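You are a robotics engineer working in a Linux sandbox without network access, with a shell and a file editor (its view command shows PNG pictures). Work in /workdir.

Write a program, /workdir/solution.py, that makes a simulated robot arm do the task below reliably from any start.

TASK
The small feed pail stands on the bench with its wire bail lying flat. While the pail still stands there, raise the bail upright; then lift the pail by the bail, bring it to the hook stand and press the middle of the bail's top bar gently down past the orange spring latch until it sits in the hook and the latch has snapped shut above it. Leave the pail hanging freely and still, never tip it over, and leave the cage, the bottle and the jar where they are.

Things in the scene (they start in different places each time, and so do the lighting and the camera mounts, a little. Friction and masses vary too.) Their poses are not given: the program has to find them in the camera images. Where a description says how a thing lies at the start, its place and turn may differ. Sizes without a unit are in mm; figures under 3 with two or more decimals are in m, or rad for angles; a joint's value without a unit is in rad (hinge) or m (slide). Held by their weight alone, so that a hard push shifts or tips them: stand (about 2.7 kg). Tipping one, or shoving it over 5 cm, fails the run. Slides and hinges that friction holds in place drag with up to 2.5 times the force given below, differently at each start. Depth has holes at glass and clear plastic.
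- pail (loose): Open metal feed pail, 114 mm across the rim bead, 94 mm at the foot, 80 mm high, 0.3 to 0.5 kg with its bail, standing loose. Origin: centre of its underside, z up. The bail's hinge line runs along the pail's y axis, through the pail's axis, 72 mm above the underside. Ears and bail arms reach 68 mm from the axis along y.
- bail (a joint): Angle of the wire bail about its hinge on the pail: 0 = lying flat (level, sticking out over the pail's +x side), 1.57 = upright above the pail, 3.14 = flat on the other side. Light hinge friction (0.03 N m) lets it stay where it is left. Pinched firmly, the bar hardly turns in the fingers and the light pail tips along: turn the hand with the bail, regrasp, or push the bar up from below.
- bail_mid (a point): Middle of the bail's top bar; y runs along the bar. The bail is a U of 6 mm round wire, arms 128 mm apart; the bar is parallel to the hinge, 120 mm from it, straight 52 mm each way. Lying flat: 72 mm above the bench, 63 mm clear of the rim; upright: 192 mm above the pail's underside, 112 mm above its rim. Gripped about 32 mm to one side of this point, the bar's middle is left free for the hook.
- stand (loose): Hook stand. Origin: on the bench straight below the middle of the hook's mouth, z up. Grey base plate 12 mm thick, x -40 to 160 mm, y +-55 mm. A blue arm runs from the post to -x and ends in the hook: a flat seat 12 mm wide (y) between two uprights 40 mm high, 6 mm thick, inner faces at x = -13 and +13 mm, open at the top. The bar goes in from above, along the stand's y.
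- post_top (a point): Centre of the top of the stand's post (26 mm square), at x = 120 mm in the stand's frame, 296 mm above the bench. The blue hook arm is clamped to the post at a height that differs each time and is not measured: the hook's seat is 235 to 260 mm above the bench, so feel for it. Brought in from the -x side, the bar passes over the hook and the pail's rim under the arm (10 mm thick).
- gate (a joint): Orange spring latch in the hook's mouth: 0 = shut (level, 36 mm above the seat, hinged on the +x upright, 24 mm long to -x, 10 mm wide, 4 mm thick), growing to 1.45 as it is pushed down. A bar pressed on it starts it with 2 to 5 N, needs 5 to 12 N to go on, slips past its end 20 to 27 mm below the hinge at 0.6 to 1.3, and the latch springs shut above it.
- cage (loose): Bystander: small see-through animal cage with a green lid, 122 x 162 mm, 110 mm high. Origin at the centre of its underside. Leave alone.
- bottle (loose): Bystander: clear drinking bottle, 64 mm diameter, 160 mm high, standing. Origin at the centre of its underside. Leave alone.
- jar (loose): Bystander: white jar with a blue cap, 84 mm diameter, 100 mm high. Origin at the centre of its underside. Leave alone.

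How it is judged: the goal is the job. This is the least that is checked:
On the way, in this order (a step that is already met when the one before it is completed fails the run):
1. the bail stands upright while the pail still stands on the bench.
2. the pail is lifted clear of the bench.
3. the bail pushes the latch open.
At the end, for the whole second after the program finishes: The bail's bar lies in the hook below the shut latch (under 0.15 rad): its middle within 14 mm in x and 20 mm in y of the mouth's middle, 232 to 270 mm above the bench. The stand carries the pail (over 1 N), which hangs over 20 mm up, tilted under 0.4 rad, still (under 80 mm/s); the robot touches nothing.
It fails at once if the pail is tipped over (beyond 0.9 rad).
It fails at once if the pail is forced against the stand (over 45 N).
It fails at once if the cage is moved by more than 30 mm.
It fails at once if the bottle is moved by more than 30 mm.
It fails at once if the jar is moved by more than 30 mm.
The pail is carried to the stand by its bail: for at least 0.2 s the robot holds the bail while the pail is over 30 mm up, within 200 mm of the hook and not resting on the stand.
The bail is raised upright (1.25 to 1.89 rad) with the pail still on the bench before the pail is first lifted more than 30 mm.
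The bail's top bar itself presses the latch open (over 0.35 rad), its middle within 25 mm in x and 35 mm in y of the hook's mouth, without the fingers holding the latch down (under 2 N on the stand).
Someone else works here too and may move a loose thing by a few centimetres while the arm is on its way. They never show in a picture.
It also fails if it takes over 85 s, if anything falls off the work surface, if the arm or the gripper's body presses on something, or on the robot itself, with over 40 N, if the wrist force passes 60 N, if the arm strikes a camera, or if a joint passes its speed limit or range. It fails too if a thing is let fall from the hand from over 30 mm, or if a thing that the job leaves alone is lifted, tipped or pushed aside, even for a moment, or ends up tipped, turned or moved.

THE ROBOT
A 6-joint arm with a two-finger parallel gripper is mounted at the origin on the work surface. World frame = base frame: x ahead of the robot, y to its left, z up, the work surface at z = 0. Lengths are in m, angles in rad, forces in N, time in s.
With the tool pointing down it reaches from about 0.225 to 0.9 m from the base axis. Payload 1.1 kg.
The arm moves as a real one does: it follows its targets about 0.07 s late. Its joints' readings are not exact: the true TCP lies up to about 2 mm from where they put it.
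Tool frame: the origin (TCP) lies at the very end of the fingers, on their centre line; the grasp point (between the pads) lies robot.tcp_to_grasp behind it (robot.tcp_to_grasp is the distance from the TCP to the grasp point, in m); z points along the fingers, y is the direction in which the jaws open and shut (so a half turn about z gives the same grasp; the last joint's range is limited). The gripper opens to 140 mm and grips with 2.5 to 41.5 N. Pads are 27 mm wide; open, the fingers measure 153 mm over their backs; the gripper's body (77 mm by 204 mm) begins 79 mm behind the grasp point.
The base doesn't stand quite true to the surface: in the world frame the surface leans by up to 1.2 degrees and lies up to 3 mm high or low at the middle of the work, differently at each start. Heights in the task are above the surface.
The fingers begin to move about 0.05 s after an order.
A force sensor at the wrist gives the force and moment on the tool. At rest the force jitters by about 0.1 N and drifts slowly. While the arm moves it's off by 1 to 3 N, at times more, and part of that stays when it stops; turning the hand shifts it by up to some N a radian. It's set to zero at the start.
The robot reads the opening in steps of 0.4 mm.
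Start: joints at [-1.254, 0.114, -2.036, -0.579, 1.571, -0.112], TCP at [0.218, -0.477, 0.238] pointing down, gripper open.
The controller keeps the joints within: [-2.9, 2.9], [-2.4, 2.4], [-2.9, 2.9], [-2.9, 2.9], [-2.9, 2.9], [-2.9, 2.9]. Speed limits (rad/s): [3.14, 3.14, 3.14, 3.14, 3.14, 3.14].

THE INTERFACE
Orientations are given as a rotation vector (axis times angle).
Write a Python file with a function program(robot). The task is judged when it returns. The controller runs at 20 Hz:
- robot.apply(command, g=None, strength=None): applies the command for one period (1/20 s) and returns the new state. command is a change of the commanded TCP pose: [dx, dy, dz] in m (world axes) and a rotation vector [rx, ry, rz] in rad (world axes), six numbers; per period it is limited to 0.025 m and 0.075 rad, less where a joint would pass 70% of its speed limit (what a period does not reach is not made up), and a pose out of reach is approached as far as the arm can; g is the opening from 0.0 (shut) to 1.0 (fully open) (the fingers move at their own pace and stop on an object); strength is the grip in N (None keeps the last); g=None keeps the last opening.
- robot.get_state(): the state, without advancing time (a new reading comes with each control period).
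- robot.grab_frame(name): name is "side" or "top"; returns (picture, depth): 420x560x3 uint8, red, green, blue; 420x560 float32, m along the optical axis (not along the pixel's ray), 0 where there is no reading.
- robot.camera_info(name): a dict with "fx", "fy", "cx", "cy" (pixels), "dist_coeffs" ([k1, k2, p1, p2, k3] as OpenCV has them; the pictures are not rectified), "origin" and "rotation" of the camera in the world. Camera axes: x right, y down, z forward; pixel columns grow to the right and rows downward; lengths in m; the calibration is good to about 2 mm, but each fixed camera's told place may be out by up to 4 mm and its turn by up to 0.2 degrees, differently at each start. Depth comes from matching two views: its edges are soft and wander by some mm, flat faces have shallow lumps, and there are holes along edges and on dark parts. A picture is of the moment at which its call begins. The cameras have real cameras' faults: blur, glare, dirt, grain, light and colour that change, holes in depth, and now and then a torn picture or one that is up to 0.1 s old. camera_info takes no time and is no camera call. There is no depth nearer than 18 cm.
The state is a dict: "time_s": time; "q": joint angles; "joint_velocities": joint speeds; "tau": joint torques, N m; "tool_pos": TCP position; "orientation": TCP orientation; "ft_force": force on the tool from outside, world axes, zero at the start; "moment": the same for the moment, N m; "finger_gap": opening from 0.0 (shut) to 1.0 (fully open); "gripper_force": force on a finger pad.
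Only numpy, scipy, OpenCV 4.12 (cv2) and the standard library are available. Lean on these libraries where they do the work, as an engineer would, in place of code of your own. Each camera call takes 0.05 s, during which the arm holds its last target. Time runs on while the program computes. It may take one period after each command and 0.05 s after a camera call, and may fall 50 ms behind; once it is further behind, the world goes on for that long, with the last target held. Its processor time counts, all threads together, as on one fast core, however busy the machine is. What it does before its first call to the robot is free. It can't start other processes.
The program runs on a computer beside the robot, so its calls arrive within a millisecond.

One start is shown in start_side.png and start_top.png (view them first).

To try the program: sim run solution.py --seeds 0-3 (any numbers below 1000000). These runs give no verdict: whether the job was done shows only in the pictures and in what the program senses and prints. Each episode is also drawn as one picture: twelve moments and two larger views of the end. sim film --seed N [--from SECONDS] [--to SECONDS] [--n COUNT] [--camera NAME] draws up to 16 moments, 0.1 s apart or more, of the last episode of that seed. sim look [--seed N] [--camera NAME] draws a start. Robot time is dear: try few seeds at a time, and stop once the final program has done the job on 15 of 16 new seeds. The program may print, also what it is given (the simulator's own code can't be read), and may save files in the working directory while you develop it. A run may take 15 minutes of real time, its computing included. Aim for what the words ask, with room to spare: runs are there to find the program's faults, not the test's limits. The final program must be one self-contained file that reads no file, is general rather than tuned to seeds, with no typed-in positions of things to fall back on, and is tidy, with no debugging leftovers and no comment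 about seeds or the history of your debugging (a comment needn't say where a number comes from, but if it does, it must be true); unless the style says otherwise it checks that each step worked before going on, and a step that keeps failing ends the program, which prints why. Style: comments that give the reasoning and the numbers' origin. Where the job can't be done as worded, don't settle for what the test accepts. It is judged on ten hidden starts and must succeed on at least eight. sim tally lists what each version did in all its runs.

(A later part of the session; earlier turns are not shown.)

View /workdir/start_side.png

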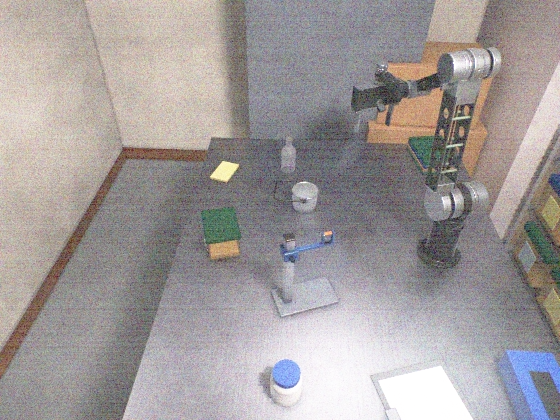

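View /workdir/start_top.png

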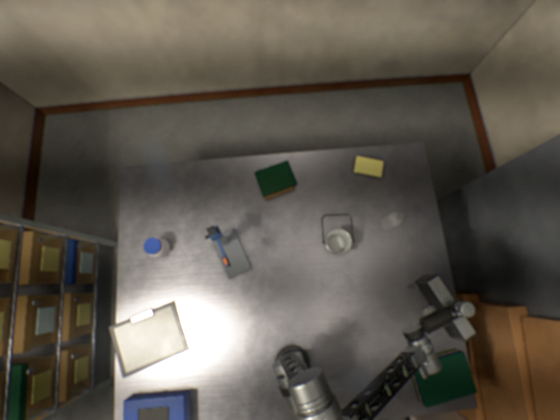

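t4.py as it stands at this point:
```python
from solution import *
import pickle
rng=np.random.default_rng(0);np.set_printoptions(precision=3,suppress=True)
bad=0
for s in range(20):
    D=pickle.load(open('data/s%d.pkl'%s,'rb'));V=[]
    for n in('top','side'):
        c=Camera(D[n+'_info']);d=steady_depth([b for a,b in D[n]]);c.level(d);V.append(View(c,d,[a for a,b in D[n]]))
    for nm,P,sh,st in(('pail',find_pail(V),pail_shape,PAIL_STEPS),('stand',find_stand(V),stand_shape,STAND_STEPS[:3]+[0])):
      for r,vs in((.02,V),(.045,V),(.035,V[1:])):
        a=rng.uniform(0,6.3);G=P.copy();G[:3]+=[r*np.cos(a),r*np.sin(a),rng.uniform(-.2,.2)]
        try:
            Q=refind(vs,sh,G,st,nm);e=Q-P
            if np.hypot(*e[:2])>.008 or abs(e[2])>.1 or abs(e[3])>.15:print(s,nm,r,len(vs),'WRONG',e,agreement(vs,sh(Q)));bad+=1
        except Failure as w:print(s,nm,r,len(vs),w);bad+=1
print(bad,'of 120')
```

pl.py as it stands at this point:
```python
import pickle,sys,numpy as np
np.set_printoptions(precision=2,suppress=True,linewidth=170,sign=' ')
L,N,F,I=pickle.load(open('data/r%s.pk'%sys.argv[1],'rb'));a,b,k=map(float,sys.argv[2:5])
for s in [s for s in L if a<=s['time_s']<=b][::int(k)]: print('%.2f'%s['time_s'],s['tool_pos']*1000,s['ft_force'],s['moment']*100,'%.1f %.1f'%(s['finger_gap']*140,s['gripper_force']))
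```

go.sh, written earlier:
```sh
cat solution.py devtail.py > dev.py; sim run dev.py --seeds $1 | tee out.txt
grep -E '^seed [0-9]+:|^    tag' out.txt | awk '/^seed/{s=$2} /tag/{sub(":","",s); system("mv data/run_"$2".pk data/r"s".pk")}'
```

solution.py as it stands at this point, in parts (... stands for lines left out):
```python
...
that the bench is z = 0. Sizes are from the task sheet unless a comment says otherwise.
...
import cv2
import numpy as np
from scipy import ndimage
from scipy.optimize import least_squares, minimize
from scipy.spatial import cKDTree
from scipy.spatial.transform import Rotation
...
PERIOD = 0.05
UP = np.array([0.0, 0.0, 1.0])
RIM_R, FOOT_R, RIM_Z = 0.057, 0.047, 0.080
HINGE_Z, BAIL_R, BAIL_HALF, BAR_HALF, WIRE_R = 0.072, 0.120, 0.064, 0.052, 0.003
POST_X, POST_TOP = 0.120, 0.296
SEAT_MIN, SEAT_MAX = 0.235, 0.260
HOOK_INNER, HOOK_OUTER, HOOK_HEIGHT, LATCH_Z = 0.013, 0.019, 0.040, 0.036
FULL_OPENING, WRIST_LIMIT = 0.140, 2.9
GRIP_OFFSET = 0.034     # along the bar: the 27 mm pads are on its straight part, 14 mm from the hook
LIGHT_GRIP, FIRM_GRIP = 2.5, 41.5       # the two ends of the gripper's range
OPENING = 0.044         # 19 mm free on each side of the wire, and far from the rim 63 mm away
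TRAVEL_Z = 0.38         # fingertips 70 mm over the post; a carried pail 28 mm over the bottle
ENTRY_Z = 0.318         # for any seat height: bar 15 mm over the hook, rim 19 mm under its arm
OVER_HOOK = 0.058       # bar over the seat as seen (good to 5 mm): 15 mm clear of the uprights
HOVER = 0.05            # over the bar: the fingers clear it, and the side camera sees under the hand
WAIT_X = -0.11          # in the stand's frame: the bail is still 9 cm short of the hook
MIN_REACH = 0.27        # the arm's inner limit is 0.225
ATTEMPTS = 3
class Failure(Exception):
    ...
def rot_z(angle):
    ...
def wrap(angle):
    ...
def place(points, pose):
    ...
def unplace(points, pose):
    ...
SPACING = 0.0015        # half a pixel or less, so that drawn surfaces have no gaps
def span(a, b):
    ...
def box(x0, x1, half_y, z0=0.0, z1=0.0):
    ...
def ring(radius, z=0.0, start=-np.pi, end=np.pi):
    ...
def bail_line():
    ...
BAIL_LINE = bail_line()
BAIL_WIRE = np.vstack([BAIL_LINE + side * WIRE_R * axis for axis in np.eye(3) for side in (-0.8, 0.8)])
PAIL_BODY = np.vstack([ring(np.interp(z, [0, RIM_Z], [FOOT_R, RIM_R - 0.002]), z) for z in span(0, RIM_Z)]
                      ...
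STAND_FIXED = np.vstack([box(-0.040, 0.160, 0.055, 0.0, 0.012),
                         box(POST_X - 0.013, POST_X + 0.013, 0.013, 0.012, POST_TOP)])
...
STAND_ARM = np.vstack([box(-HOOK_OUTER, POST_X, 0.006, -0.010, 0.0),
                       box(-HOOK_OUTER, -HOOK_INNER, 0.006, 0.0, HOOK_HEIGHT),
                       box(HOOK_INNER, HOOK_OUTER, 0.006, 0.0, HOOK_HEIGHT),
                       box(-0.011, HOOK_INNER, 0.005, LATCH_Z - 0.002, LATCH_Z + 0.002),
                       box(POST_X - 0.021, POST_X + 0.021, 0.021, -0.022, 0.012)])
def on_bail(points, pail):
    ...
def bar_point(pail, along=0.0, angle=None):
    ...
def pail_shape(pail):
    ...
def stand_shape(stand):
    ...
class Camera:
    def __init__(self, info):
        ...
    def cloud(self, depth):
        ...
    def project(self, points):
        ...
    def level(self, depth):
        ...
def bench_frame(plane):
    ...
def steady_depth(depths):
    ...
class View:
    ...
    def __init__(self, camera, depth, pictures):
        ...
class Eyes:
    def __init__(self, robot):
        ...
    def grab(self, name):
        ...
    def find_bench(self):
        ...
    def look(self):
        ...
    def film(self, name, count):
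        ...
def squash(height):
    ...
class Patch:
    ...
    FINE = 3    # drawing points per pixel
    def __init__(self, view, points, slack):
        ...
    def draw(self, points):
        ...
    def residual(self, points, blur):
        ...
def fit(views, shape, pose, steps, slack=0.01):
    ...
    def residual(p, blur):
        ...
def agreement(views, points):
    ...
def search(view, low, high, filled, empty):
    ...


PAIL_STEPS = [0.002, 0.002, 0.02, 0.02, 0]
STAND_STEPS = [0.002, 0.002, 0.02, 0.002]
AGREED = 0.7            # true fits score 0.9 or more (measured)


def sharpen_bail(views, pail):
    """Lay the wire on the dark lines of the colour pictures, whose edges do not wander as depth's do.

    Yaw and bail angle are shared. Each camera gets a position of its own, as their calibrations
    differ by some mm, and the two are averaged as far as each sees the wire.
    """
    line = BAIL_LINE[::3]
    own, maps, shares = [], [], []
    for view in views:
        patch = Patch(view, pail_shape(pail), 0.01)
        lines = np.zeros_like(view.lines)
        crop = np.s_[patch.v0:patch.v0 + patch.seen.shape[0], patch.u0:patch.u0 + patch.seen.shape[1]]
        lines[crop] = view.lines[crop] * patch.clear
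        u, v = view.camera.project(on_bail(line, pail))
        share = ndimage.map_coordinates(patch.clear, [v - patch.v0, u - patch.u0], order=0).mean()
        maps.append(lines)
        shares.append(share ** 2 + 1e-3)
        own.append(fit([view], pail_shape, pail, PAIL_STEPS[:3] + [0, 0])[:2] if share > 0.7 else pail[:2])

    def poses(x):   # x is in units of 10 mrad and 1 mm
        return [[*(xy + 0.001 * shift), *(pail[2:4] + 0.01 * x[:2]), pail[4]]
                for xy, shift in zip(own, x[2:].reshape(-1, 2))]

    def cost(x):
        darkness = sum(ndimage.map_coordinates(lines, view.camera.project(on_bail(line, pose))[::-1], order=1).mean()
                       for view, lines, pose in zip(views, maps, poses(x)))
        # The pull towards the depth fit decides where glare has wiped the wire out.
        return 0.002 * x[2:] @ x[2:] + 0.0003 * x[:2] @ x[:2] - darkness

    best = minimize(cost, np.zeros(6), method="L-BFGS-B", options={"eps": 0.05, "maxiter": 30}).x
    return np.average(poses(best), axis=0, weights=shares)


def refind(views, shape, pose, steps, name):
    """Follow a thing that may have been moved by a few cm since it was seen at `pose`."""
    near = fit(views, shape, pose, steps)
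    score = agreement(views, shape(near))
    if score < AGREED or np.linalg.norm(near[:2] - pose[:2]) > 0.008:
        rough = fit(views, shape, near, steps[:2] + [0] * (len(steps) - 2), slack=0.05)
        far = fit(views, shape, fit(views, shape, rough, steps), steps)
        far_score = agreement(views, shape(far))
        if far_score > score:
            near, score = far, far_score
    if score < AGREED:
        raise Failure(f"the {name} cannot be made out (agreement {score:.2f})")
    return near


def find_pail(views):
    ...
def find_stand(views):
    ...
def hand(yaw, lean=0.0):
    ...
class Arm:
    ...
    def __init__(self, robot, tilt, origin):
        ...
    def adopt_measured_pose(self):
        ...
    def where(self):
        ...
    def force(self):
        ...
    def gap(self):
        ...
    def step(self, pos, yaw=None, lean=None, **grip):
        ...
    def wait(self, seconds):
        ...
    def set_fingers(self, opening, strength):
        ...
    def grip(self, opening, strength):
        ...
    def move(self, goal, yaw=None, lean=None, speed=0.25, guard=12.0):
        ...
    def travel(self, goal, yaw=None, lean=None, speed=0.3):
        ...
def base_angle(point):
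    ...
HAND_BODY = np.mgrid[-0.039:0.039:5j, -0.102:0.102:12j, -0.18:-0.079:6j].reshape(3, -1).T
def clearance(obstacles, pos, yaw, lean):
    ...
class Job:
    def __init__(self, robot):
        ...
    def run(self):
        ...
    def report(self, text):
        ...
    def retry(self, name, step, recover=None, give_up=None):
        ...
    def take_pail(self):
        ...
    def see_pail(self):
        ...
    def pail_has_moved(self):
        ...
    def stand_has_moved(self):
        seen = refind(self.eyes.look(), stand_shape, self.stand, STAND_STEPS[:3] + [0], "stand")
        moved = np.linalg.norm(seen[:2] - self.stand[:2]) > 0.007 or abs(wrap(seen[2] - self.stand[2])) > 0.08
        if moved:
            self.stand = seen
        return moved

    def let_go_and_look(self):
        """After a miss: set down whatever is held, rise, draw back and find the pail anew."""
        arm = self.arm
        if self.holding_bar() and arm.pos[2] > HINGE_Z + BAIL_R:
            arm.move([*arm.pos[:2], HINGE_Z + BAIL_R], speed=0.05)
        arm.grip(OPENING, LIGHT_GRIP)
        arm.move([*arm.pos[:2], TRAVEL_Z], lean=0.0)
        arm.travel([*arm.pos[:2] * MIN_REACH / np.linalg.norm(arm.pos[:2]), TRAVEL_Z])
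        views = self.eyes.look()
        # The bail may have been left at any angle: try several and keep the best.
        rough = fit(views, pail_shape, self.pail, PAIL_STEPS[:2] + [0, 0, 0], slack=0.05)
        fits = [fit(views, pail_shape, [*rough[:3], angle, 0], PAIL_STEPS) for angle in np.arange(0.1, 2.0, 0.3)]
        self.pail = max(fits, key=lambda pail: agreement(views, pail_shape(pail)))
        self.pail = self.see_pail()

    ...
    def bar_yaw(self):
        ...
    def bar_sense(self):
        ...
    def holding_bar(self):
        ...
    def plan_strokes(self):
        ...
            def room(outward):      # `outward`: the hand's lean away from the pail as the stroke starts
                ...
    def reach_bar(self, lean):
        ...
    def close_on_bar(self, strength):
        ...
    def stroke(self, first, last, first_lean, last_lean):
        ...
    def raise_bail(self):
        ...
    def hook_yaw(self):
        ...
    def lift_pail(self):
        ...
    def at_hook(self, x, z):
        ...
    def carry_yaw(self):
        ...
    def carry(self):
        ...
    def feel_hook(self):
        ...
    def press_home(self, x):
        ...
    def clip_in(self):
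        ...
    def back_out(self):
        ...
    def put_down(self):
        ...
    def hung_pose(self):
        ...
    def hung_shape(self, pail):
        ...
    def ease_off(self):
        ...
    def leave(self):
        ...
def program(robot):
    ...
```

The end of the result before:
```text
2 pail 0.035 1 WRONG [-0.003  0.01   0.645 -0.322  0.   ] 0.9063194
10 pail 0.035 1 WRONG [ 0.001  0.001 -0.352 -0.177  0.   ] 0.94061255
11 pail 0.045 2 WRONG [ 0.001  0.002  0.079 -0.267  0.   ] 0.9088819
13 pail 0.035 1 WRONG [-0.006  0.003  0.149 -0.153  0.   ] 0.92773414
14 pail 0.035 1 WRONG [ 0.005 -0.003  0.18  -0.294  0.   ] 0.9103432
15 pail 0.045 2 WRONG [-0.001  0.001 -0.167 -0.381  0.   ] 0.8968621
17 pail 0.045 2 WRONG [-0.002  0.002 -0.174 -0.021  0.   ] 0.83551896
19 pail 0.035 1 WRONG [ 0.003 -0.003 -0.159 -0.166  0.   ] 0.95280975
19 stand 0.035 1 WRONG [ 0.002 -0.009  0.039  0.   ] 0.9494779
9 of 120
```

```bash
cd /workdir; python3 - <<'E'
s=open('solution.py').read()
a=s.index('        rough = fit(views, shape, near,');b=s.index('        far_score =')
s=s[:a]+'''        # Position, then turn, then the rest: freed too early, the bail angle runs off.
        far = fit(views, shape, pose, only(steps, 2), slack=0.05)
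        far = fit(views, shape, far, only(steps, 2))
        far = max((fit(views, shape, [*far[:2], far[2] + turn, *far[3:]], only(steps, 3)) for turn in (-0.2, 0, 0.2)),
                  key=lambda tried: agreement(views, shape(tried)))
        far = fit(views, shape, far, steps)
'''+s[b:]
s=s.replace('def sharpen_bail(','''def only(steps, count):
    """Steps that free just the first `count` entries of a pose."""
    return steps[:count] + [0] * (len(steps) - count)


def sharpen_bail(''')
s=s.replace("PAIL_STEPS[:3] + [0, 0]","only(PAIL_STEPS, 3)").replace("PAIL_STEPS[:2] + [0, 0, 0]","only(PAIL_STEPS, 2)").replace("STAND_STEPS[:3] + [0]","only(STAND_STEPS, 3)")
s=s.replace('''        far_score = agreement(views, shape(far))
        if far_score > score:
            near, score = far, far_score
''','''        near, score = far, agreement(views, shape(far))
''').replace("near = fit(views, shape, pose, steps)","near = fit(views, shape, pose, steps)")
open('solution.py','w').write(s)
E
sed -n '/^def refind/,/^def find_pail/p' solution.py; OMP_NUM_THREADS=1 python3 t4.py
cat > faultA.py <<'E'

_cb=Job.close_on_bar;_n=[0]
def _close(self,st):
    _n[0]+=1
    if _n[0]==2: raise Failure('INJECTED miss at second stroke')
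    _cb(self,st)
Job.close_on_bar=_close
_c=Job.carry
def _carry(self):
    self.stand=self.stand+[0.022,0.025,0.1,0];_c(self)
Job.carry=_carry
E
cat > faultB.py <<'E'

_ph=Job.press_home;_n=[0]
def _press(self,x):
    _n[0]+=1
    _ph(self,x-0.012 if _n[0]==1 else x)
Job.press_home=_press
E
cat faultA.py >> devtail.py; bash go.sh 4; cp devtail0.py devtail.py; cat faultB.py >> devtail.py; bash go.sh 12; cp devtail0.py devtail.py
```

```text
def refind(views, shape, pose, steps, name):
    """Follow a thing that may have been moved by a few cm since it was seen at `pose`."""
    near = fit(views, shape, pose, steps)
    score = agreement(views, shape(near))
    if score < AGREED or np.linalg.norm(near[:2] - pose[:2]) > 0.008:
        # Position, then turn, then the rest: freed too early, the bail angle runs off.
        far = fit(views, shape, pose, only(steps, 2), slack=0.05)
        far = fit(views, shape, far, only(steps, 2))
        far = max((fit(views, shape, [*far[:2], far[2] + turn, *far[3:]], only(steps, 3)) for turn in (-0.2, 0, 0.2)),
                  key=lambda tried: agreement(views, shape(tried)))
        far = fit(views, shape, far, steps)
        near, score = far, agreement(views, shape(far))
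    if score < AGREED:
        raise Failure(f"the {name} cannot be made out (agreement {score:.2f})")
    return near


def find_pail(views):
2 pail 0.035 1 WRONG [-0.001  0.009 -0.035  0.071  0.   ] 0.9300345
8 pail 0.035 1 WRONG [-0.002  0.    -0.135 -0.09   0.   ] 0.9738242
19 stand 0.035 1 WRONG [ 0.002 -0.01   0.045  0.   ] 0.9485445
3 of 120
seed 4: ran (65.47 s, 3.27 s of it while the program computed)
  peaks (forces smoothed over 0.04 s; joint_speed as a share of its limit): {'wrist_N': 7.24, 'joint_speed': 0.37}
  printed:
     12.7 s: taking the pail failed: INJECTED miss at second stroke
     31.4 s: bail upright (1.49 rad)
     35.9 s: pail lifted (3.4 N)
     48.7 s: felt the hook -2 mm from where it was seen
     56.2 s: latch passed with 8 N; bar seated 38 mm after first touch, 254 mm above the bench
     59.5 s: let go; the pail swings by 1.0 mm
     63.7 s: done: the pail hangs 60 mm up, 3 mm from its expected place
    tag 349242
seed 4 drawn, picture: /workdir/pics/film_36_4.png
1 run
seed 12: ran (53.14 s, 1.64 s of it while the program computed)
  peaks (forces smoothed over 0.04 s; joint_speed as a share of its limit): {'wrist_N': 8.14, 'joint_speed': 0.65}
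  printed:
     22.3 s: bail upright (1.61 rad)
     26.6 s: pail lifted (4.4 N)
     37.3 s: felt the hook -3 mm from where it was seen
     44.3 s: latch passed with 11 N; bar seated 41 mm after first touch, 262 mm above the bench
     47.6 s: let go; the pail swings by 1.2 mm
     51.3 s: done: the pail hangs 65 mm up, 15 mm from its expected place
    tag 335338
seed 12 drawn, picture: /workdir/pics/film_37_12.png
1 run
```

View /workdir/pics/film_37_12.png

```bash
cd /workdir; python3 pl.py 12 36.3 37.3 1; echo; python3 pl.py 12 39.3 46.5 3
```

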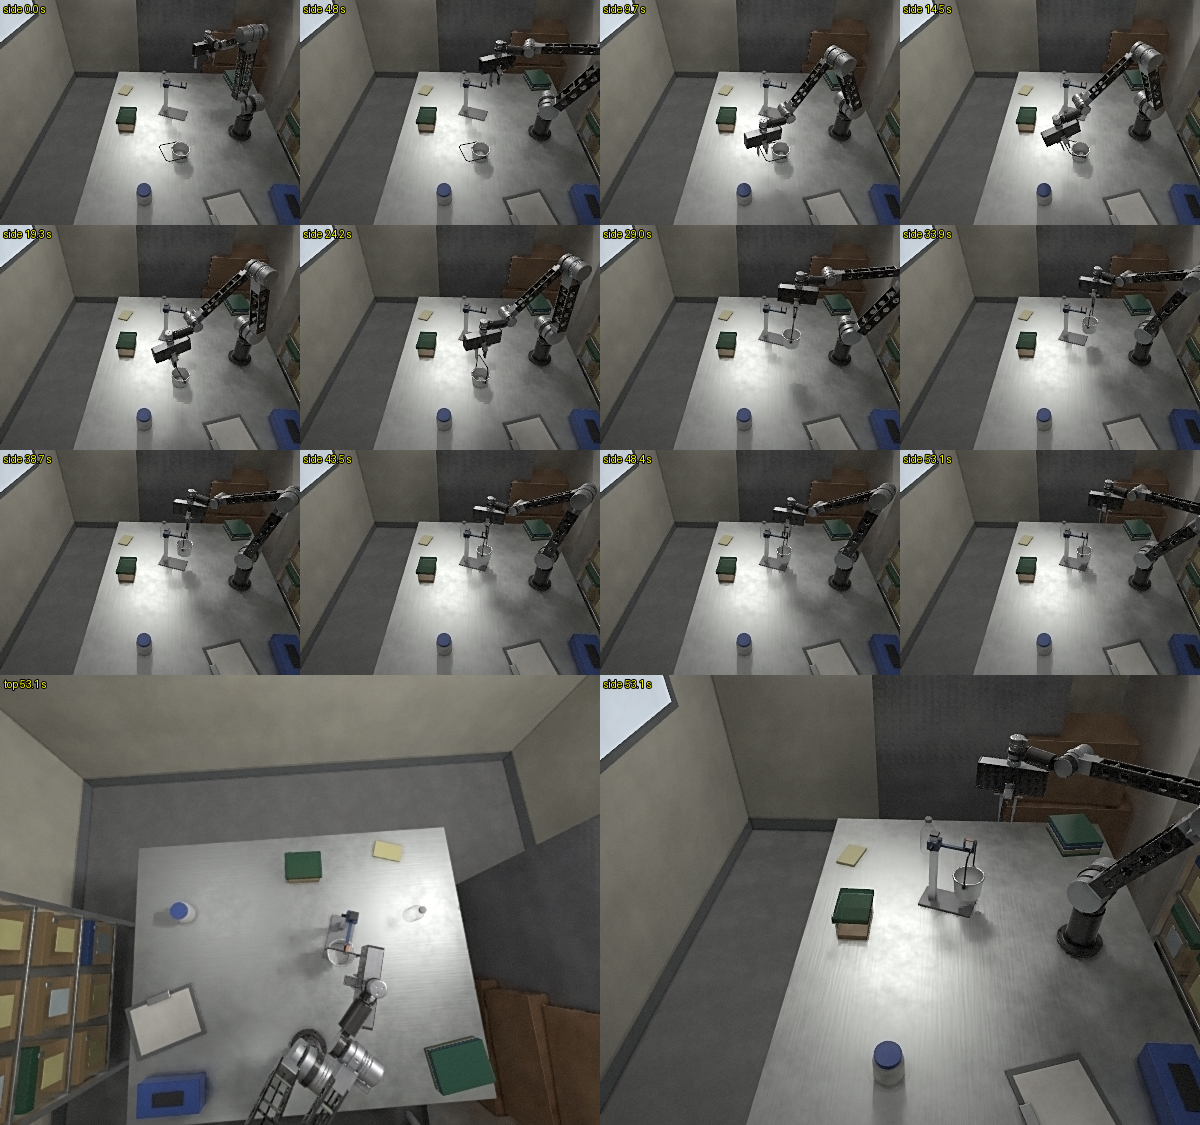

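```text
36.34 [ 352.41 -181.77  264.8 ] [-0.08  0.15 -4.38] [-13.21   4.18   0.4 ] 5.0 41.5
36.39 [ 352.78 -181.87  264.78] [-0.47  0.04 -4.26] [-12.63   3.23  -0.18] 5.0 41.5
36.44 [ 353.15 -181.97  264.77] [-0.17  0.44 -4.21] [-12.     3.79  -1.13] 5.0 41.5
36.49 [ 353.55 -182.09  264.78] [-0.25  0.43 -4.15] [-12.6    4.51  -2.36] 5.0 41.5
36.54 [ 353.94 -182.22  264.82] [-0.22  0.18 -4.01] [-11.86   5.16  -0.85] 5.0 41.5
36.59 [ 354.32 -182.33  264.81] [ 0.03  0.04 -4.3 ] [-10.92   4.1    0.27] 5.0 41.5
36.64 [ 354.71 -182.44  264.81] [-0.01  0.04 -4.04] [-10.72   4.78  -0.14] 5.0 41.5
36.69 [ 355.1  -182.55  264.82] [ 0.09  0.27 -3.96] [-11.01   4.1   -1.51] 5.0 41.5
36.74 [ 355.48 -182.67  264.84] [ 0.26  0.13 -4.13] [-11.42   3.38  -0.05] 5.0 41.5
36.79 [ 355.86 -182.77  264.82] [-0.15  0.12 -4.1 ] [-11.48   5.04   0.13] 5.0 41.5
36.84 [ 356.25 -182.89  264.83] [-0.17  0.07 -4.16] [-11.18   3.72   0.76] 5.0 41.5
36.89 [ 356.64 -182.99  264.83] [-0.27  0.35 -4.34] [-10.44   5.69  -0.62] 5.0 41.5
36.94 [ 356.85 -183.11  264.73] [-1.4   0.66 -3.87] [-1.56 36.7   4.32] 5.0 41.5
36.99 [ 356.96 -183.15  264.5 ] [-2.54  0.79 -3.55] [  2.22  55.71   7.27] 5.0 41.5
37.04 [ 356.98 -183.14  264.31] [-2.95  0.93 -3.76] [  5.11  58.41   8.21] 5.0 41.5
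37.09 [ 356.97 -183.12  264.3 ] [-2.36  0.69 -4.31] [  1.78  52.52   7.46] 5.0 41.5
37.14 [ 356.68 -182.93  264.71] [ 0.07  0.07 -4.29] [-15.77   5.4    0.56] 5.0 41.5
37.19 [ 356.13 -182.69  265.38] [ 0.26  0.1  -3.96] [-13.27   1.17  -0.42] 5.0 41.5
37.24 [ 355.02 -182.34  265.78] [ 0.33  0.01 -3.9 ] [-9.9  -0.7  -0.72] 5.0 41.5
37.29 [ 353.25 -181.75  265.73] [ 0.    0.14 -4.11] [-11.34   2.22   0.81] 5.0 41.5

39.34 [ 362.69 -184.64  296.56] [-0.18  0.07 -3.75] [-10.63   3.65   0.36] 5.0 41.5
39.49 [ 362.72 -184.65  294.71] [-0.14  0.06 -4.05] [-11.12   3.81  -0.18] 5.0 41.5
39.64 [ 362.74 -184.67  292.91] [-0.21 -0.01 -3.92] [-12.35   4.36   1.01] 5.0 41.5
39.79 [ 363.08 -184.91  291.62] [-0.58  0.36 -1.28] [  8.21  12.64   1.94] 5.0 41.5
39.94 [ 363.8  -185.41  291.19] [-1.67  0.77  3.49] [ 23.13  25.05   5.73] 5.0 41.5
40.09 [ 364.59 -185.87  290.57] [-0.54  0.61  6.84] [26.4  -3.23 -0.51] 5.0 41.5
40.24 [ 365.72 -186.36  289.89] [ 4.82 -1.4   4.46] [ -20.64 -109.19  -16.88] 5.0 41.6
40.39 [ 365.78 -186.23  287.76] [ 5.77 -1.52  1.19] [ -22.47 -118.78  -19.26] 5.0 41.6
40.54 [ 364.36 -185.45  283.76] [ 4.9  -1.69  0.81] [-27.28 -99.31 -17.01] 5.0 41.6
40.69 [ 364.43 -185.48  282.06] [ 4.54 -1.32  1.55] [-28.29 -93.72 -17.01] 5.0 41.6
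40.84 [ 364.43 -185.48  280.29] [ 4.85 -1.2   1.93] [-24.91 -99.2  -16.58] 5.0 41.6
40.99 [ 364.45 -185.51  278.54] [ 4.59 -1.03  2.08] [-21.12 -94.73 -16.41] 5.0 41.6
41.14 [ 364.44 -185.48  276.69] [ 4.89 -1.27  2.38] [ -22.66 -101.45  -18.21] 5.0 41.6
41.29 [ 364.43 -185.49  274.86] [ 4.81 -1.37  2.24] [-24.79 -99.99 -16.3 ] 5.0 41.6
41.44 [ 364.34 -185.43  272.82] [ 5.38 -1.61  0.93] [ -33.35 -112.11  -19.4 ] 5.0 41.6
41.59 [ 362.9  -184.65  269.15] [ 3.93 -1.45 -3.39] [-43.99 -78.25 -15.51] 5.0 41.6
41.74 [ 362.65 -184.45  267.72] [ 3.48 -0.89 -3.22] [-26.93 -68.03 -13.33] 5.0 41.5
41.89 [ 362.72 -184.59  267.02] [ 3.2  -0.93 -3.58] [-27.73 -61.12 -12.01] 5.0 41.5
42.04 [ 362.79 -184.67  266.16] [ 2.47 -0.73 -3.78] [-26.48 -52.14 -10.25] 5.0 41.5
42.19 [ 362.82 -184.7   265.13] [ 2.05 -0.55 -3.55] [-23.71 -43.57  -8.17] 5.0 41.5
42.34 [ 362.87 -184.73  264.16] [ 1.92 -0.51 -3.46] [-22.72 -40.75  -7.61] 5.0 41.5
42.49 [ 362.91 -184.76  263.15] [ 1.61 -0.44 -3.67] [-21.9  -34.74  -8.04] 5.0 41.5
42.64 [ 362.94 -184.81  262.12] [ 1.53 -0.35 -3.81] [-19.45 -31.72  -6.16] 5.0 41.5
42.79 [ 362.99 -184.84  261.13] [ 1.19 -0.54 -3.76] [-19.64 -26.14  -5.46] 5.0 41.5
42.94 [ 363.02 -184.86  260.09] [ 1.19 -0.34 -3.9 ] [-17.94 -23.82  -5.67] 5.0 41.5
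43.09 [ 363.05 -184.88  259.06] [ 0.89 -0.38 -3.77] [-17.45 -20.89  -4.73] 5.0 41.5
43.24 [ 363.07 -184.89  258.03] [ 1.19 -0.22 -3.77] [-15.98 -18.6   -4.33] 5.0 41.5
43.39 [ 363.11 -184.94  257.03] [ 0.88 -0.36 -3.67] [-16.28 -18.09  -5.13] 5.0 41.5
43.54 [ 363.12 -184.93  255.96] [ 0.87 -0.29 -3.97] [-17.55 -16.24  -4.04] 5.0 41.5
43.69 [ 363.15 -184.95  254.94] [ 0.94 -0.22 -3.74] [-15.68 -14.89  -3.62] 5.0 41.5
43.84 [ 363.17 -184.98  253.9 ] [ 0.96 -0.22 -3.75] [-16.69 -14.28  -2.86] 5.0 41.5
43.99 [ 363.19 -184.96  252.84] [ 0.77 -0.14 -3.82] [-15.64 -14.41  -2.85] 5.0 41.5
44.14 [ 363.23 -184.96  251.82] [ 0.82  0.02 -3.41] [-16.26 -10.56  -4.11] 5.0 41.5
44.29 [ 363.62 -185.2   251.41] [-0.65  0.47 -0.03] [ 10.87  15.45   2.26] 5.0 41.5
44.44 [ 363.85 -185.39  250.96] [-0.57 -0.07  0.62] [-1.61 12.42  2.48] 5.8 2.5
44.59 [ 363.8  -185.34  250.8 ] [-0.52 -0.63  1.41] [-9.54  6.23  0.4 ] 5.8 2.5
44.74 [ 363.72 -185.27  250.67] [ 0.   -0.82  1.16] [-16.35  -1.84  -1.59] 5.8 2.5
44.89 [ 363.62 -185.21  250.44] [-0.13 -0.88  1.37] [-17.78  -4.27  -2.64] 5.8 2.5
45.04 [ 363.59 -185.18  250.37] [ 0.18 -0.79  1.64] [-20.06  -8.97  -2.56] 5.8 2.5
45.19 [ 363.51 -185.17  250.28] [ 0.61 -0.63  1.53] [-12.87 -14.99  -3.46] 5.8 2.5
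45.34 [ 363.44 -185.13  250.16] [ 0.63 -0.65  1.55] [-12.86 -16.62  -1.71] 5.8 2.5
45.49 [ 363.42 -185.14  250.15] [ 0.59 -0.54  1.14] [-13.18 -14.38  -3.71] 5.8 1.8
45.64 [ 363.31 -185.1   250.03] [ 0.47 -0.66  1.4 ] [-16.29 -11.66  -2.52] 6.2 1.4
45.79 [ 363.2  -185.05  249.95] [ 0.28 -0.61  1.43] [-15.94  -8.55  -1.6 ] 6.2 1.0
45.94 [ 363.09 -184.98  249.82] [ 0.25 -0.46  1.03] [-11.84  -6.27  -1.18] 6.2 0.7
46.09 [ 362.97 -184.89  249.67] [ 0.4  -0.38  1.05] [-6.2  -6.93 -0.07] 6.2 0.6
46.24 [ 362.87 -184.78  249.52] [ 0.08 -0.31  0.86] [-2.9  -6.43 -0.9 ] 6.5 0.4
46.39 [ 362.78 -184.73  249.42] [-0.    0.12  0.67] [-2.11 -4.07 -0.54] 6.5 0.3
```

```bash
cd /workdir; cat > faultC.py <<'E'

def _press(self,x):
    self.arm.move(self.at_hook(x,self.stand[3]+OVER_HOOK),speed=.06);self.arm.move(self.at_hook(x,self.stand[3]+.036),speed=.03,guard=20)
    self.hand_y-=.004
    raise Failure('INJECTED jam')
Job.press_home=_press
E
cat faultC.py >> devtail.py; bash go.sh 10; cp devtail0.py devtail.py; sed -n '1,48p;/^# -* the job/,$p' solution.py; awk 'length>120' solution.py
```

```text
seed 10: ran (80.35 s, 1.85 s of it while the program computed)
  peaks (forces smoothed over 0.04 s; joint_speed as a share of its limit): {'wrist_N': 5.26, 'joint_speed': 0.46}
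  printed:
     23.7 s: bail upright (1.67 rad)
     28.0 s: pail lifted (4.5 N)
     40.0 s: felt the hook +1 mm from where it was seen
     42.5 s: clipping the bail in failed: INJECTED jam
     52.7 s: felt the hook +1 mm from where it was seen
     55.2 s: clipping the bail in failed: INJECTED jam
     65.5 s: felt the hook +1 mm from where it was seen
     68.0 s: clipping the bail in failed: INJECTED jam
    Stopped: clipping the bail in failed 3 times.
    tag 386726
seed 10 drawn, picture: /workdir/pics/film_38_10.png
1 run
"""Raise a feed pail's bail, carry the pail by it and clip it into the latched hook.

Method
  * Pail and stand are found by drawing their known shapes into the two depth pictures and
    shifting them until the drawings agree with what is seen. Exposure varies too much for colour
    to do this; colour only sharpens the estimate of the thin, dark bail.
  * The bail is raised in short strokes, lightly pinched, with the hand turning along. The hand
    then lets go, checks the result and takes a firm grip beside the bar's middle.
  * The cameras are good to a few mm, about as much as the hook's mouth forgives, so the hook is
    then located by touching it with the bar, and latch and seat are recognised by force.
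  * The grip is eased off slowly, which leaves the pail hanging still.
  * Someone may move things, so each is looked at again just before the hand goes to it.

Units are m, rad, N and s. All poses are in the bench frame: the world frame, tilted and lifted so
that the bench is z = 0. Sizes are from the task sheet unless a comment says otherwise.
"""
import cv2
import numpy as np
from scipy import ndimage
from scipy.optimize import least_squares, minimize
from scipy.spatial import cKDTree
from scipy.spatial.transform import Rotation

cv2.setNumThreads(1)

PERIOD = 0.05
UP = np.array([0.0, 0.0, 1.0])

RIM_R, FOOT_R, RIM_Z = 0.057, 0.047, 0.080
HINGE_Z, BAIL_R, BAIL_HALF, BAR_HALF, WIRE_R = 0.072, 0.120, 0.064, 0.052, 0.003
POST_X, POST_TOP = 0.120, 0.296
SEAT_MIN, SEAT_MAX = 0.235, 0.260
HOOK_INNER, HOOK_OUTER, HOOK_HEIGHT, LATCH_Z = 0.013, 0.019, 0.040, 0.036
FULL_OPENING, WRIST_LIMIT = 0.140, 2.9

GRIP_OFFSET = 0.034     # along the bar: the 27 mm pads are on its straight part, 14 mm from the hook
LIGHT_GRIP, FIRM_GRIP = 2.5, 41.5       # the two ends of the gripper's range
OPENING = 0.044         # 19 mm free on each side of the wire, and far from the rim 63 mm away
TRAVEL_Z = 0.38         # fingertips 70 mm over the post; a carried pail 28 mm over the bottle
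ENTRY_Z = 0.318         # for any seat height: bar 15 mm over the hook, rim 19 mm under its arm
OVER_HOOK = 0.058       # bar over the seat as seen (good to 5 mm): 15 mm clear of the uprights
HOVER = 0.05            # over the bar: the fingers clear it, and the side camera sees under the hand
WAIT_X = -0.11          # in the stand's frame: the bail is still 9 cm short of the hook
MIN_REACH = 0.27        # the arm's inner limit is 0.225
ATTEMPTS = 3


class Failure(Exception):
# ------------------------------------------------------------------ the job

class Job:
    def __init__(self, robot):
        self.eyes = Eyes(robot)
        self.arm = Arm(robot, *self.eyes.find_bench())
        views = self.eyes.look()
        self.pail, self.stand = find_pail(views), find_stand(views)
        # Besides the stand, only what is over 105 mm high (the bottle) can reach the gripper's body.
        top = views[0]
        tall = top.points[top.valid & (top.height > 0.105) & (top.height < 0.2)]
        self.obstacles = cKDTree(np.vstack([tall, stand_shape(self.stand)[::20]]))
        self.grip_yaw = self.carry_turn = None      # the hand's turn at the pail, and from the stand's x
        self.lift_off = self.corner = None          # way points, kept for the way back
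        self.weight = self.hanging = None           # the pail's weight; the force z with it hanging free
        self.hand_y = -GRIP_OFFSET                  # the hand's place beside the hook

    def run(self):
        self.retry("taking the pail", self.take_pail, self.let_go_and_look)
        self.carry()
        self.retry("clipping the bail in", self.clip_in, self.back_out, self.put_down)
        self.retry("letting go", self.ease_off)
        self.leave()

    def report(self, text):
        print(f"{self.arm.state['time_s']:5.1f} s: {text}")

    def retry(self, name, step, recover=None, give_up=None):
        for _ in range(ATTEMPTS):
            try:
                return step()
            except Failure as why:
                self.report(f"{name} failed: {why}")
                if recover:
                    recover()
        if give_up:
            give_up()
        raise Failure(f"{name} failed {ATTEMPTS} times")

    def take_pail(self):
        self.raise_bail()
        self.lift_pail()

    # -- looking again

    def see_pail(self):
        views = self.eyes.look()
        return sharpen_bail(views, refind(views, pail_shape, self.pail, PAIL_STEPS, "pail"))

    def pail_has_moved(self):
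        """Look again. Under 7 mm is within the scatter of a half-hidden view: keep the older fit."""
        seen = self.see_pail()
        moved = max(np.linalg.norm(bar_point(seen, y) - bar_point(self.pail, y)) for y in (-0.03, 0.03)) > 0.007
        if moved:
            self.pail = seen
        return moved

    def stand_has_moved(self):
        seen = refind(self.eyes.look(), stand_shape, self.stand, only(STAND_STEPS, 3), "stand")
        moved = np.linalg.norm(seen[:2] - self.stand[:2]) > 0.007 or abs(wrap(seen[2] - self.stand[2])) > 0.08
        if moved:
            self.stand = seen
        return moved

    def let_go_and_look(self):
        """After a miss: set down whatever is held, rise, draw back and find the pail anew."""
        arm = self.arm
        if self.holding_bar() and arm.pos[2] > HINGE_Z + BAIL_R:
            arm.move([*arm.pos[:2], HINGE_Z + BAIL_R], speed=0.05)
        arm.grip(OPENING, LIGHT_GRIP)
        arm.move([*arm.pos[:2], TRAVEL_Z], lean=0.0)
        arm.travel([*arm.pos[:2] * MIN_REACH / np.linalg.norm(arm.pos[:2]), TRAVEL_Z])
        views = self.eyes.look()
        # The bail may have been left at any angle: try several and keep the best.
        rough = fit(views, pail_shape, self.pail, only(PAIL_STEPS, 2), slack=0.05)
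        fits = [fit(views, pail_shape, [*rough[:3], angle, 0], PAIL_STEPS) for angle in np.arange(0.1, 2.0, 0.3)]
        self.pail = max(fits, key=lambda pail: agreement(views, pail_shape(pail)))
        self.pail = self.see_pail()

    # -- raising the bail

    def bar_yaw(self):
        """Of the two hand turns that fit the bar, the one nearer to `grip_yaw`."""
        return self.grip_yaw + wrap(2 * (self.pail[2] + np.pi / 2 - self.grip_yaw)) / 2

    def bar_sense(self):
        """+1 if tool x runs along the pail's +y, else -1."""
        return np.sign(np.sin(self.bar_yaw() - self.pail[2]))

    def holding_bar(self):
        return 0.003 < self.arm.gap() < 0.010

    def plan_strokes(self):
        """(first angle, last angle, first lean, last lean) for each stroke up to upright.

        The hand turns with the bail, since even the lightest pinch brakes the bar enough to drag
        the pail along. Turning through all 90 degrees at once would sweep the gripper's body low
        over the neighbours, so it is done in strokes of about 30 degrees.
        """
        count = max(1, int(np.ceil(abs(np.pi / 2 - self.pail[3]) / 0.55)))
        angles = np.linspace(self.pail[3], np.pi / 2, count + 1)
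        yaw, sense = self.bar_yaw(), self.bar_sense()
        strokes = []
        for first, last in zip(angles, angles[1:]):
            def room(outward):      # `outward`: the hand's lean away from the pail as the stroke starts
                return min(clearance(self.obstacles, bar_point(self.pail, angle=angle), yaw,
                                     sense * (outward - (angle - first))) for angle in np.linspace(first, last, 3))
            # Leaning out over a low bar would bring the body down to the height of cage and jar.
            choices = (0.0, -0.13, -0.26, -0.39) if first < 0.4 else ((last - first) / 2, 0.1, 0.4, -0.1, 0.55, -0.25)
            outward = max(choices, key=lambda choice: min(room(choice), 0.03))
            if room(outward) < 0.004:
                raise Failure("there is no room for the hand beside the bail")
            strokes.append((first, last, sense * outward, sense * (outward - (last - first))))
        return strokes

    def reach_bar(self, lean):
        """Put the open fingers astride the bar's middle, looking once more from just above it."""
        arm = self.arm
        for _ in range(ATTEMPTS + 1):
            arm.travel(bar_point(self.pail) + hand(self.bar_yaw(), lean).apply(-HOVER * UP),
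                       self.bar_yaw(), lean, speed=0.25)
            if not self.pail_has_moved():
                arm.move(bar_point(self.pail), speed=0.08, guard=4.0)
                return
        raise Failure("the pail does not stay in one place")

    def close_on_bar(self, strength):
        self.arm.grip(0.0, strength)
        if not self.holding_bar():
            raise Failure("the fingers closed without the bar between them")

    def stroke(self, first, last, first_lean, last_lean):
        """Pinch the bar, swing it about the hinge and let go.

        The hinge is known to only a few mm, enough to lift or drag the pail. So the hand yields
        along the bail's arms, the one stiff direction, and keeps up to 0.8 N on the bench.
        """
        arm = self.arm
        arm.move(arm.pos, lean=first_lean, guard=4.0)
        arm.wait(0.1)
        empty = arm.wait(0.2)
        self.close_on_bar(LIGHT_GRIP)
        give = arm.pos - bar_point(self.pail)
        for share in np.r_[(1 - np.cos(np.linspace(0, np.pi, 36))) / 2, np.ones(4)]:
            self.pail[3] = first + share * (last - first)
            outwards = (bar_point(self.pail) - on_bail([0, 0, 0], self.pail)) / BAIL_R
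            push = (arm.force() - empty) @ outwards
            if abs(push) > 10.0:
                raise Failure("the bail does not swing freely")
            # 0.1 mm per N and period: calm against the arm's lag and about 3 N/mm (measured).
            give += 0.0001 * (push - 0.8 * outwards[2]) * outwards
            arm.step(bar_point(self.pail) + give, lean=first_lean + share * (last_lean - first_lean))
        if not self.holding_bar():
            raise Failure("the bar slipped out of the fingers")
        arm.grip(0.03, LIGHT_GRIP)

    def raise_bail(self):
        arm = self.arm
        self.grip_yaw = base_angle(self.pail)       # the middle of the last joint's range
        self.grip_yaw = self.bar_yaw()
        arm.set_fingers(OPENING, FIRM_GRIP)
        arm.move([*arm.pos[:2], TRAVEL_Z])
        arm.travel([*self.pail[:2], TRAVEL_Z], self.grip_yaw)
        self.reach_bar(self.plan_strokes()[0][2])
        for stroke in self.plan_strokes():          # planned anew, as the pail may have been moved
            self.stroke(*stroke)
        arm.set_fingers(OPENING, LIGHT_GRIP)
        arm.move(arm.pos, lean=0.0, guard=4.0)
        arm.move(arm.pos + HOVER * UP, guard=4.0)
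        self.pail = self.see_pail()
        if abs(self.pail[3] - np.pi / 2) > 0.2:     # upright is +-0.32; the fit is good to about 0.05
            raise Failure(f"the bail stands at {self.pail[3]:.2f} rad, not upright")
        self.report(f"bail upright ({self.pail[3]:.2f} rad)")

    # -- lifting and carrying

    def hook_yaw(self):
        """The hand turn that lays the bar along the stand's y: the nearer one the wrist can make."""
        middle = base_angle(place([WAIT_X / 2, 0, 0], self.stand))
        turns = [middle + wrap(self.stand[2] + side - middle) for side in (np.pi / 2, -np.pi / 2)]
        return min(turns, key=lambda yaw: (abs(yaw - middle) > WRIST_LIMIT - 0.7, abs(yaw - self.bar_yaw())))

    def lift_pail(self):
        arm = self.arm
        # Grip on the side that will be the stand's -y: there the hand hides least from the side camera.
        self.carry_turn = wrap(self.hook_yaw() - self.stand[2])
        along = -GRIP_OFFSET * np.sign(self.carry_turn) * self.bar_sense()
        arm.move(bar_point(self.pail, along) + HOVER * UP, self.bar_yaw())
        arm.move(bar_point(self.pail, along), speed=0.08, guard=4.0)
        arm.wait(0.15)
        empty = arm.wait(0.3)
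        self.close_on_bar(LIGHT_GRIP)       # first lightly, so that the bar is centred without a jolt
        arm.grip(0.0, FIRM_GRIP)
        self.lift_off = arm.pos, arm.yaw
        arm.move(arm.pos + 0.015 * UP, speed=0.04)
        arm.wait(0.15)
        self.weight = (empty - arm.wait(0.4))[2]
        if not (self.holding_bar() and 2.0 < self.weight < 6.5):    # 0.3 to 0.5 kg, give or take drift
            raise Failure(f"the hand carries {self.weight:.1f} N, which is not the pail")
        self.report(f"pail lifted ({self.weight:.1f} N)")

    def at_hook(self, x, z):
        """Where the hand must be for the bar's middle to be at (x, 0, z) in the stand's frame."""
        return place([x, self.hand_y, z], self.stand)

    def carry_yaw(self):
        middle = base_angle(self.at_hook(0, 0))
        return middle + wrap(self.stand[2] + self.carry_turn - middle)

    def carry(self):
        """Up, then round to the front of the hook by a corner that keeps the pail off the stand."""
        arm = self.arm
        arm.move([*arm.pos[:2], TRAVEL_Z], speed=0.2)
        corner = place([WAIT_X, 0.15 * np.sign(unplace(arm.pos, self.stand)[1]), 0], self.stand)
        corner *= max(1, MIN_REACH / np.linalg.norm(corner))
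        self.corner = corner + TRAVEL_Z * UP
        arm.travel(self.corner, self.carry_yaw(), speed=0.25)
        arm.travel(self.at_hook(WAIT_X, ENTRY_Z), speed=0.2)
        self.hanging = arm.wait(0.2)[2]
        if not self.holding_bar():
            raise Failure("the pail was lost on the way")

    # -- clipping in

    def feel_hook(self):
        """Touch the outer upright with the bar; returns the x at which the mouth's middle really is."""
        arm = self.arm
        touch_x, z = -HOOK_OUTER - WIRE_R, self.stand[3] + HOOK_HEIGHT / 2
        ahead = rot_z(self.stand[2])[:, 0]
        arm.move(self.at_hook(touch_x - 0.025, z), speed=0.12, guard=5.0)
        arm.move(self.at_hook(touch_x - 0.016, z), speed=0.03, guard=3.0)
        arm.wait(0.2)
        resting = arm.wait(0.3)
        # At 8 mm/s the arm's lag lets the force grow to only about 4 N, against the stand's 26 N weight.
        for x in np.arange(touch_x - 0.016, touch_x + 0.016, 0.008 * PERIOD):
            arm.step(self.at_hook(x, z))
            if (resting - arm.force()) @ ahead > 1.2:       # six times the noise at this speed
                found = unplace(arm.where(), self.stand)[0]
                if (resting - arm.wait(0.1)) @ ahead < 0.8:
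                    continue                                # a real touch would have lasted
                arm.step(self.at_hook(found - 0.002, z))
                arm.move(self.at_hook(found - 0.007, z))
                self.report(f"felt the hook {(found - touch_x) * 1000:+.0f} mm from where it was seen")
                return found - touch_x
        raise Failure("the hook is not where it was seen")

    def press_home(self, x):
        """Lower the bar through the latch until the seat has taken the pail's weight."""
        arm = self.arm
        z = self.stand[3] + OVER_HOOK
        arm.move(self.at_hook(x, z), speed=0.06, guard=5.0)
        arm.wait(0.2)
        self.hanging = arm.wait(0.3)[2]
        touched_at, peak, snapped = z, 0.0, False
        while z > SEAT_MIN - 0.010:
            z -= (0.007 if snapped else 0.012) * PERIOD
            arm.step(self.at_hook(x, z))
            push, height = arm.force()[2] - self.hanging, arm.where()[2]
            peak = max(peak, push)
            if peak < 3.5 and push < 1.2:       # the latch starts with 2 N or more and goes on to 5
                touched_at = height
            travel = touched_at - height
            # The latch yields to 12 N at most and lets the bar past some 20 mm after first touch,
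            # when the force falls away: it has sprung shut. The seat follows at 38 mm.
            if not snapped and travel > 0.015 and peak >= 3.5 and push < 0.4 * peak:
                snapped = True
            elif snapped and travel > 0.030 and push > self.weight:
                self.report(f"latch passed with {peak:.0f} N; bar seated {travel * 1000:.0f} mm after "
                            f"first touch, {height * 1000:.0f} mm above the bench")
                return
            elif push > 18.0:
                self.hand_y -= 0.004            # in case it was a finger that met the hook
                raise Failure(f"the bar jammed {travel * 1000:.0f} mm after first touch")
        raise Failure("the bar found no seat")

    def clip_in(self):
        arm = self.arm
        for x in (WAIT_X, -0.06):       # the second look is as late as a shifted stand leaves room for
            for _ in range(ATTEMPTS):
                arm.travel(self.at_hook(x, ENTRY_Z), self.carry_yaw(), speed=0.12)
                if not self.stand_has_moved():
                    break
        mouth = self.feel_hook()
        arm.move([*arm.pos[:2], self.stand[3] + OVER_HOOK], speed=0.1, guard=5.0)
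        # 4 mm towards the latch's free end: more leverage, and still 6 mm from the upright.
        self.press_home(mouth - 0.004)

    def back_out(self):
        """Straight up and back, unless the bar is caught: pulling on would tip the stand."""
        arm = self.arm
        for z in np.arange(arm.pos[2], ENTRY_Z, 0.025 * PERIOD):
            arm.step([*arm.pos[:2], z])
            if arm.force()[2] < self.hanging - 5.0:
                arm.move(arm.pos - 0.006 * UP)
                raise Failure("the bar is caught in the hook")
        arm.travel(place([WAIT_X, unplace(arm.pos, self.stand)[1], ENTRY_Z], self.stand), speed=0.1)

    def put_down(self):
        """Having given up, stand the pail where it came from."""
        arm = self.arm
        pos, yaw = self.lift_off
        arm.travel(self.corner)
        arm.travel([*pos[:2], TRAVEL_Z], yaw)
        arm.move(pos, speed=0.12)
        arm.grip(OPENING, LIGHT_GRIP)
        arm.move([*pos[:2], TRAVEL_Z])

    # -- letting go

    def hung_pose(self):
        return np.array([*self.stand[:3], np.pi / 2, self.stand[3] + WIRE_R - BAIL_R - HINGE_Z])

    def hung_shape(self, pail):
        """Pail and stand together, as they now hide parts of each other."""
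        return np.vstack([pail_shape(pail), stand_shape(self.stand)])

    def ease_off(self):
        """Let go so slowly that the pads' fading friction lets the pail creep to its rest.

        Once free it swings almost undamped, so a sudden release would leave it swinging for good.
        """
        arm = self.arm
        self.close_on_bar(LIGHT_GRIP)
        for opening in np.linspace(2 * WIRE_R - 0.0006, 2 * WIRE_R + 0.001, 50):
            arm.set_fingers(opening, LIGHT_GRIP)
        arm.grip(0.03, LIGHT_GRIP)
        # The swing is across the side camera's view and takes 0.8 s (measured): film one period.
        xs = [fit([view], self.hung_shape, self.hung_pose(), [0.002, 0, 0, 0, 0], slack=0.02)[0]
              for view in self.eyes.film("side", 16)]
        swing = np.sqrt(2) * np.std(xs)
        if swing > 0.005:       # 40 mm/s, half of what counts as still
            raise Failure(f"the pail swings by {swing * 1000:.0f} mm")
        self.report(f"let go; the pail swings by {swing * 1000:.1f} mm")

    def leave(self):
        arm = self.arm
        arm.move([*arm.pos[:2], TRAVEL_Z], speed=0.12, guard=5.0)
        arm.move(self.at_hook(WAIT_X, TRAVEL_Z))
        views = self.eyes.look()
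        seen = fit(views, self.hung_shape, self.hung_pose(), [0.002, 0.002, 0, 0, 0.002])
        off = np.linalg.norm(seen - self.hung_pose())
        if off > 0.02 or agreement(views, pail_shape(seen)) < AGREED:
            raise Failure("the pail is not seen hanging from the hook")
        self.report(f"done: the pail hangs {seen[4] * 1000:.0f} mm up, {off * 1000:.0f} mm from its expected place")


def program(robot):
    try:
        Job(robot).run()
    except Failure as why:
        print(f"Stopped: {why}.")
```

```bash
cd /workdir; sim run solution.py --seeds 100-107
```

```text
seed 100: ran (53.74 s, 2.44 s of it while the program computed)
  peaks (forces smoothed over 0.04 s; joint_speed as a share of its limit): {'wrist_N': 7.09, 'joint_speed': 0.62}
  printed:
     20.2 s: bail upright (1.55 rad)
     24.5 s: pail lifted (3.6 N)
     36.4 s: felt the hook +2 mm from where it was seen
     44.2 s: latch passed with 8 N; bar seated 39 mm after first touch, 249 mm above the bench
     47.5 s: let go; the pail swings by 0.8 mm
     51.9 s: done: the pail hangs 58 mm up, 4 mm from its expected place
seed 101: ran (57.78 s, 2.27 s of it while the program computed)
  peaks (forces smoothed over 0.04 s; joint_speed as a share of its limit): {'wrist_N': 7.38, 'joint_speed': 0.34}
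  printed:
     23.3 s: bail upright (1.49 rad)
     28.0 s: pail lifted (3.6 N)
     40.2 s: felt the hook -1 mm from where it was seen
     48.4 s: latch passed with 8 N; bar seated 38 mm after first touch, 240 mm above the bench
     51.7 s: let go; the pail swings by 0.7 mm
     55.9 s: done: the pail hangs 53 mm up, 3 mm from its expected place
seed 102: ran (53.86 s, 2.36 s of it while the program computed)
  peaks (forces smoothed over 0.04 s; joint_speed as a share of its limit): {'wrist_N': 7.31, 'joint_speed': 0.67}; upsets: ['pail was moved 26 mm at 5.3 s']
  printed:
     21.7 s: bail upright (1.58 rad)
     26.1 s: pail lifted (3.1 N)
     36.4 s: felt the hook -1 mm from where it was seen
     44.6 s: latch passed with 8 N; bar seated 39 mm after first touch, 254 mm above the bench
     47.9 s: let go; the pail swings by 1.1 mm
     52.1 s: done: the pail hangs 68 mm up, 4 mm from its expected place
seed 103: ran (59.21 s, 3.01 s of it while the program computed)
  peaks (forces smoothed over 0.04 s; joint_speed as a share of its limit): {'wrist_N': 7.31, 'joint_speed': 0.4}; upsets: ['pail was moved 18 mm at 7.7 s']
  printed:
     25.1 s: bail upright (1.59 rad)
     29.9 s: pail lifted (3.4 N)
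     42.6 s: felt the hook -0 mm from where it was seen
     50.1 s: latch passed with 8 N; bar seated 39 mm after first touch, 261 mm above the bench
     53.4 s: let go; the pail swings by 1.3 mm
     57.4 s: done: the pail hangs 66 mm up, 8 mm from its expected place
seed 104: ran (55.16 s, 2.61 s of it while the program computed)
  peaks (forces smoothed over 0.04 s; joint_speed as a share of its limit): {'wrist_N': 7.4, 'joint_speed': 0.36}
  printed:
     21.1 s: bail upright (1.50 rad)
     25.8 s: pail lifted (3.0 N)
     38.4 s: felt the hook +3 mm from where it was seen
     46.0 s: latch passed with 8 N; bar seated 39 mm after first touch, 256 mm above the bench
     49.3 s: let go; the pail swings by 0.7 mm
     53.3 s: done: the pail hangs 64 mm up, 4 mm from its expected place
seed 105: ran (74.28 s, 4.28 s of it while the program computed)
  peaks (forces smoothed over 0.04 s; joint_speed as a share of its limit): {'wrist_N': 7.21, 'joint_speed': 0.35}; upsets: ['pail was moved 29 mm at 6.3 s']
  printed:
     23.3 s: bail upright (1.46 rad)
     26.7 s: taking the pail failed: the fingers closed without the bar between them
     40.6 s: bail upright (1.49 rad)
     44.9 s: pail lifted (3.6 N)
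     56.9 s: felt the hook +2 mm from where it was seen
     65.0 s: latch passed with 8 N; bar seated 38 mm after first touch, 257 mm above the bench
     68.3 s: let go; the pail swings by 0.8 mm
     72.5 s: done: the pail hangs 73 mm up, 3 mm from its expected place
seed 106: ran (55.59 s, 1.94 s of it while the program computed)
  peaks (forces smoothed over 0.04 s; joint_speed as a share of its limit): {'wrist_N': 7.04, 'joint_speed': 0.5}
  printed:
     22.9 s: bail upright (1.58 rad)
     27.3 s: pail lifted (3.2 N)
     38.9 s: felt the hook -3 mm from where it was seen
     46.2 s: latch passed with 8 N; bar seated 39 mm after first touch, 248 mm above the bench
     49.5 s: let go; the pail swings by 1.0 mm
     53.8 s: done: the pail hangs 51 mm up, 5 mm from its expected place
seed 107: ran (52.85 s, 2.3 s of it while the program computed)
  peaks (forces smoothed over 0.04 s; joint_speed as a share of its limit): {'wrist_N': 7.19, 'joint_speed': 0.4}
  printed:
     21.2 s: bail upright (1.60 rad)
     25.5 s: pail lifted (3.3 N)
     36.3 s: felt the hook +1 mm from where it was seen
     43.7 s: latch passed with 8 N; bar seated 39 mm after first touch, 252 mm above the bench
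     47.0 s: let go; the pail swings by 1.0 mm
     51.0 s: done: the pail hangs 55 mm up, 7 mm from its expected place
seed 100 drawn, picture: /workdir/pics/film_46_100.png
seed 101 drawn, picture: /workdir/pics/film_46_101.png
seed 102 drawn, picture: /workdir/pics/film_46_102.png
seed 103 drawn, picture: /workdir/pics/film_46_103.png
seed 104 drawn, picture: /workdir/pics/film_46_104.png
seed 105 drawn, picture: /workdir/pics/film_46_105.png
seed 106 drawn, picture: /workdir/pics/film_46_106.png
seed 107 drawn, picture: /workdir/pics/film_46_107.png
8 run
```

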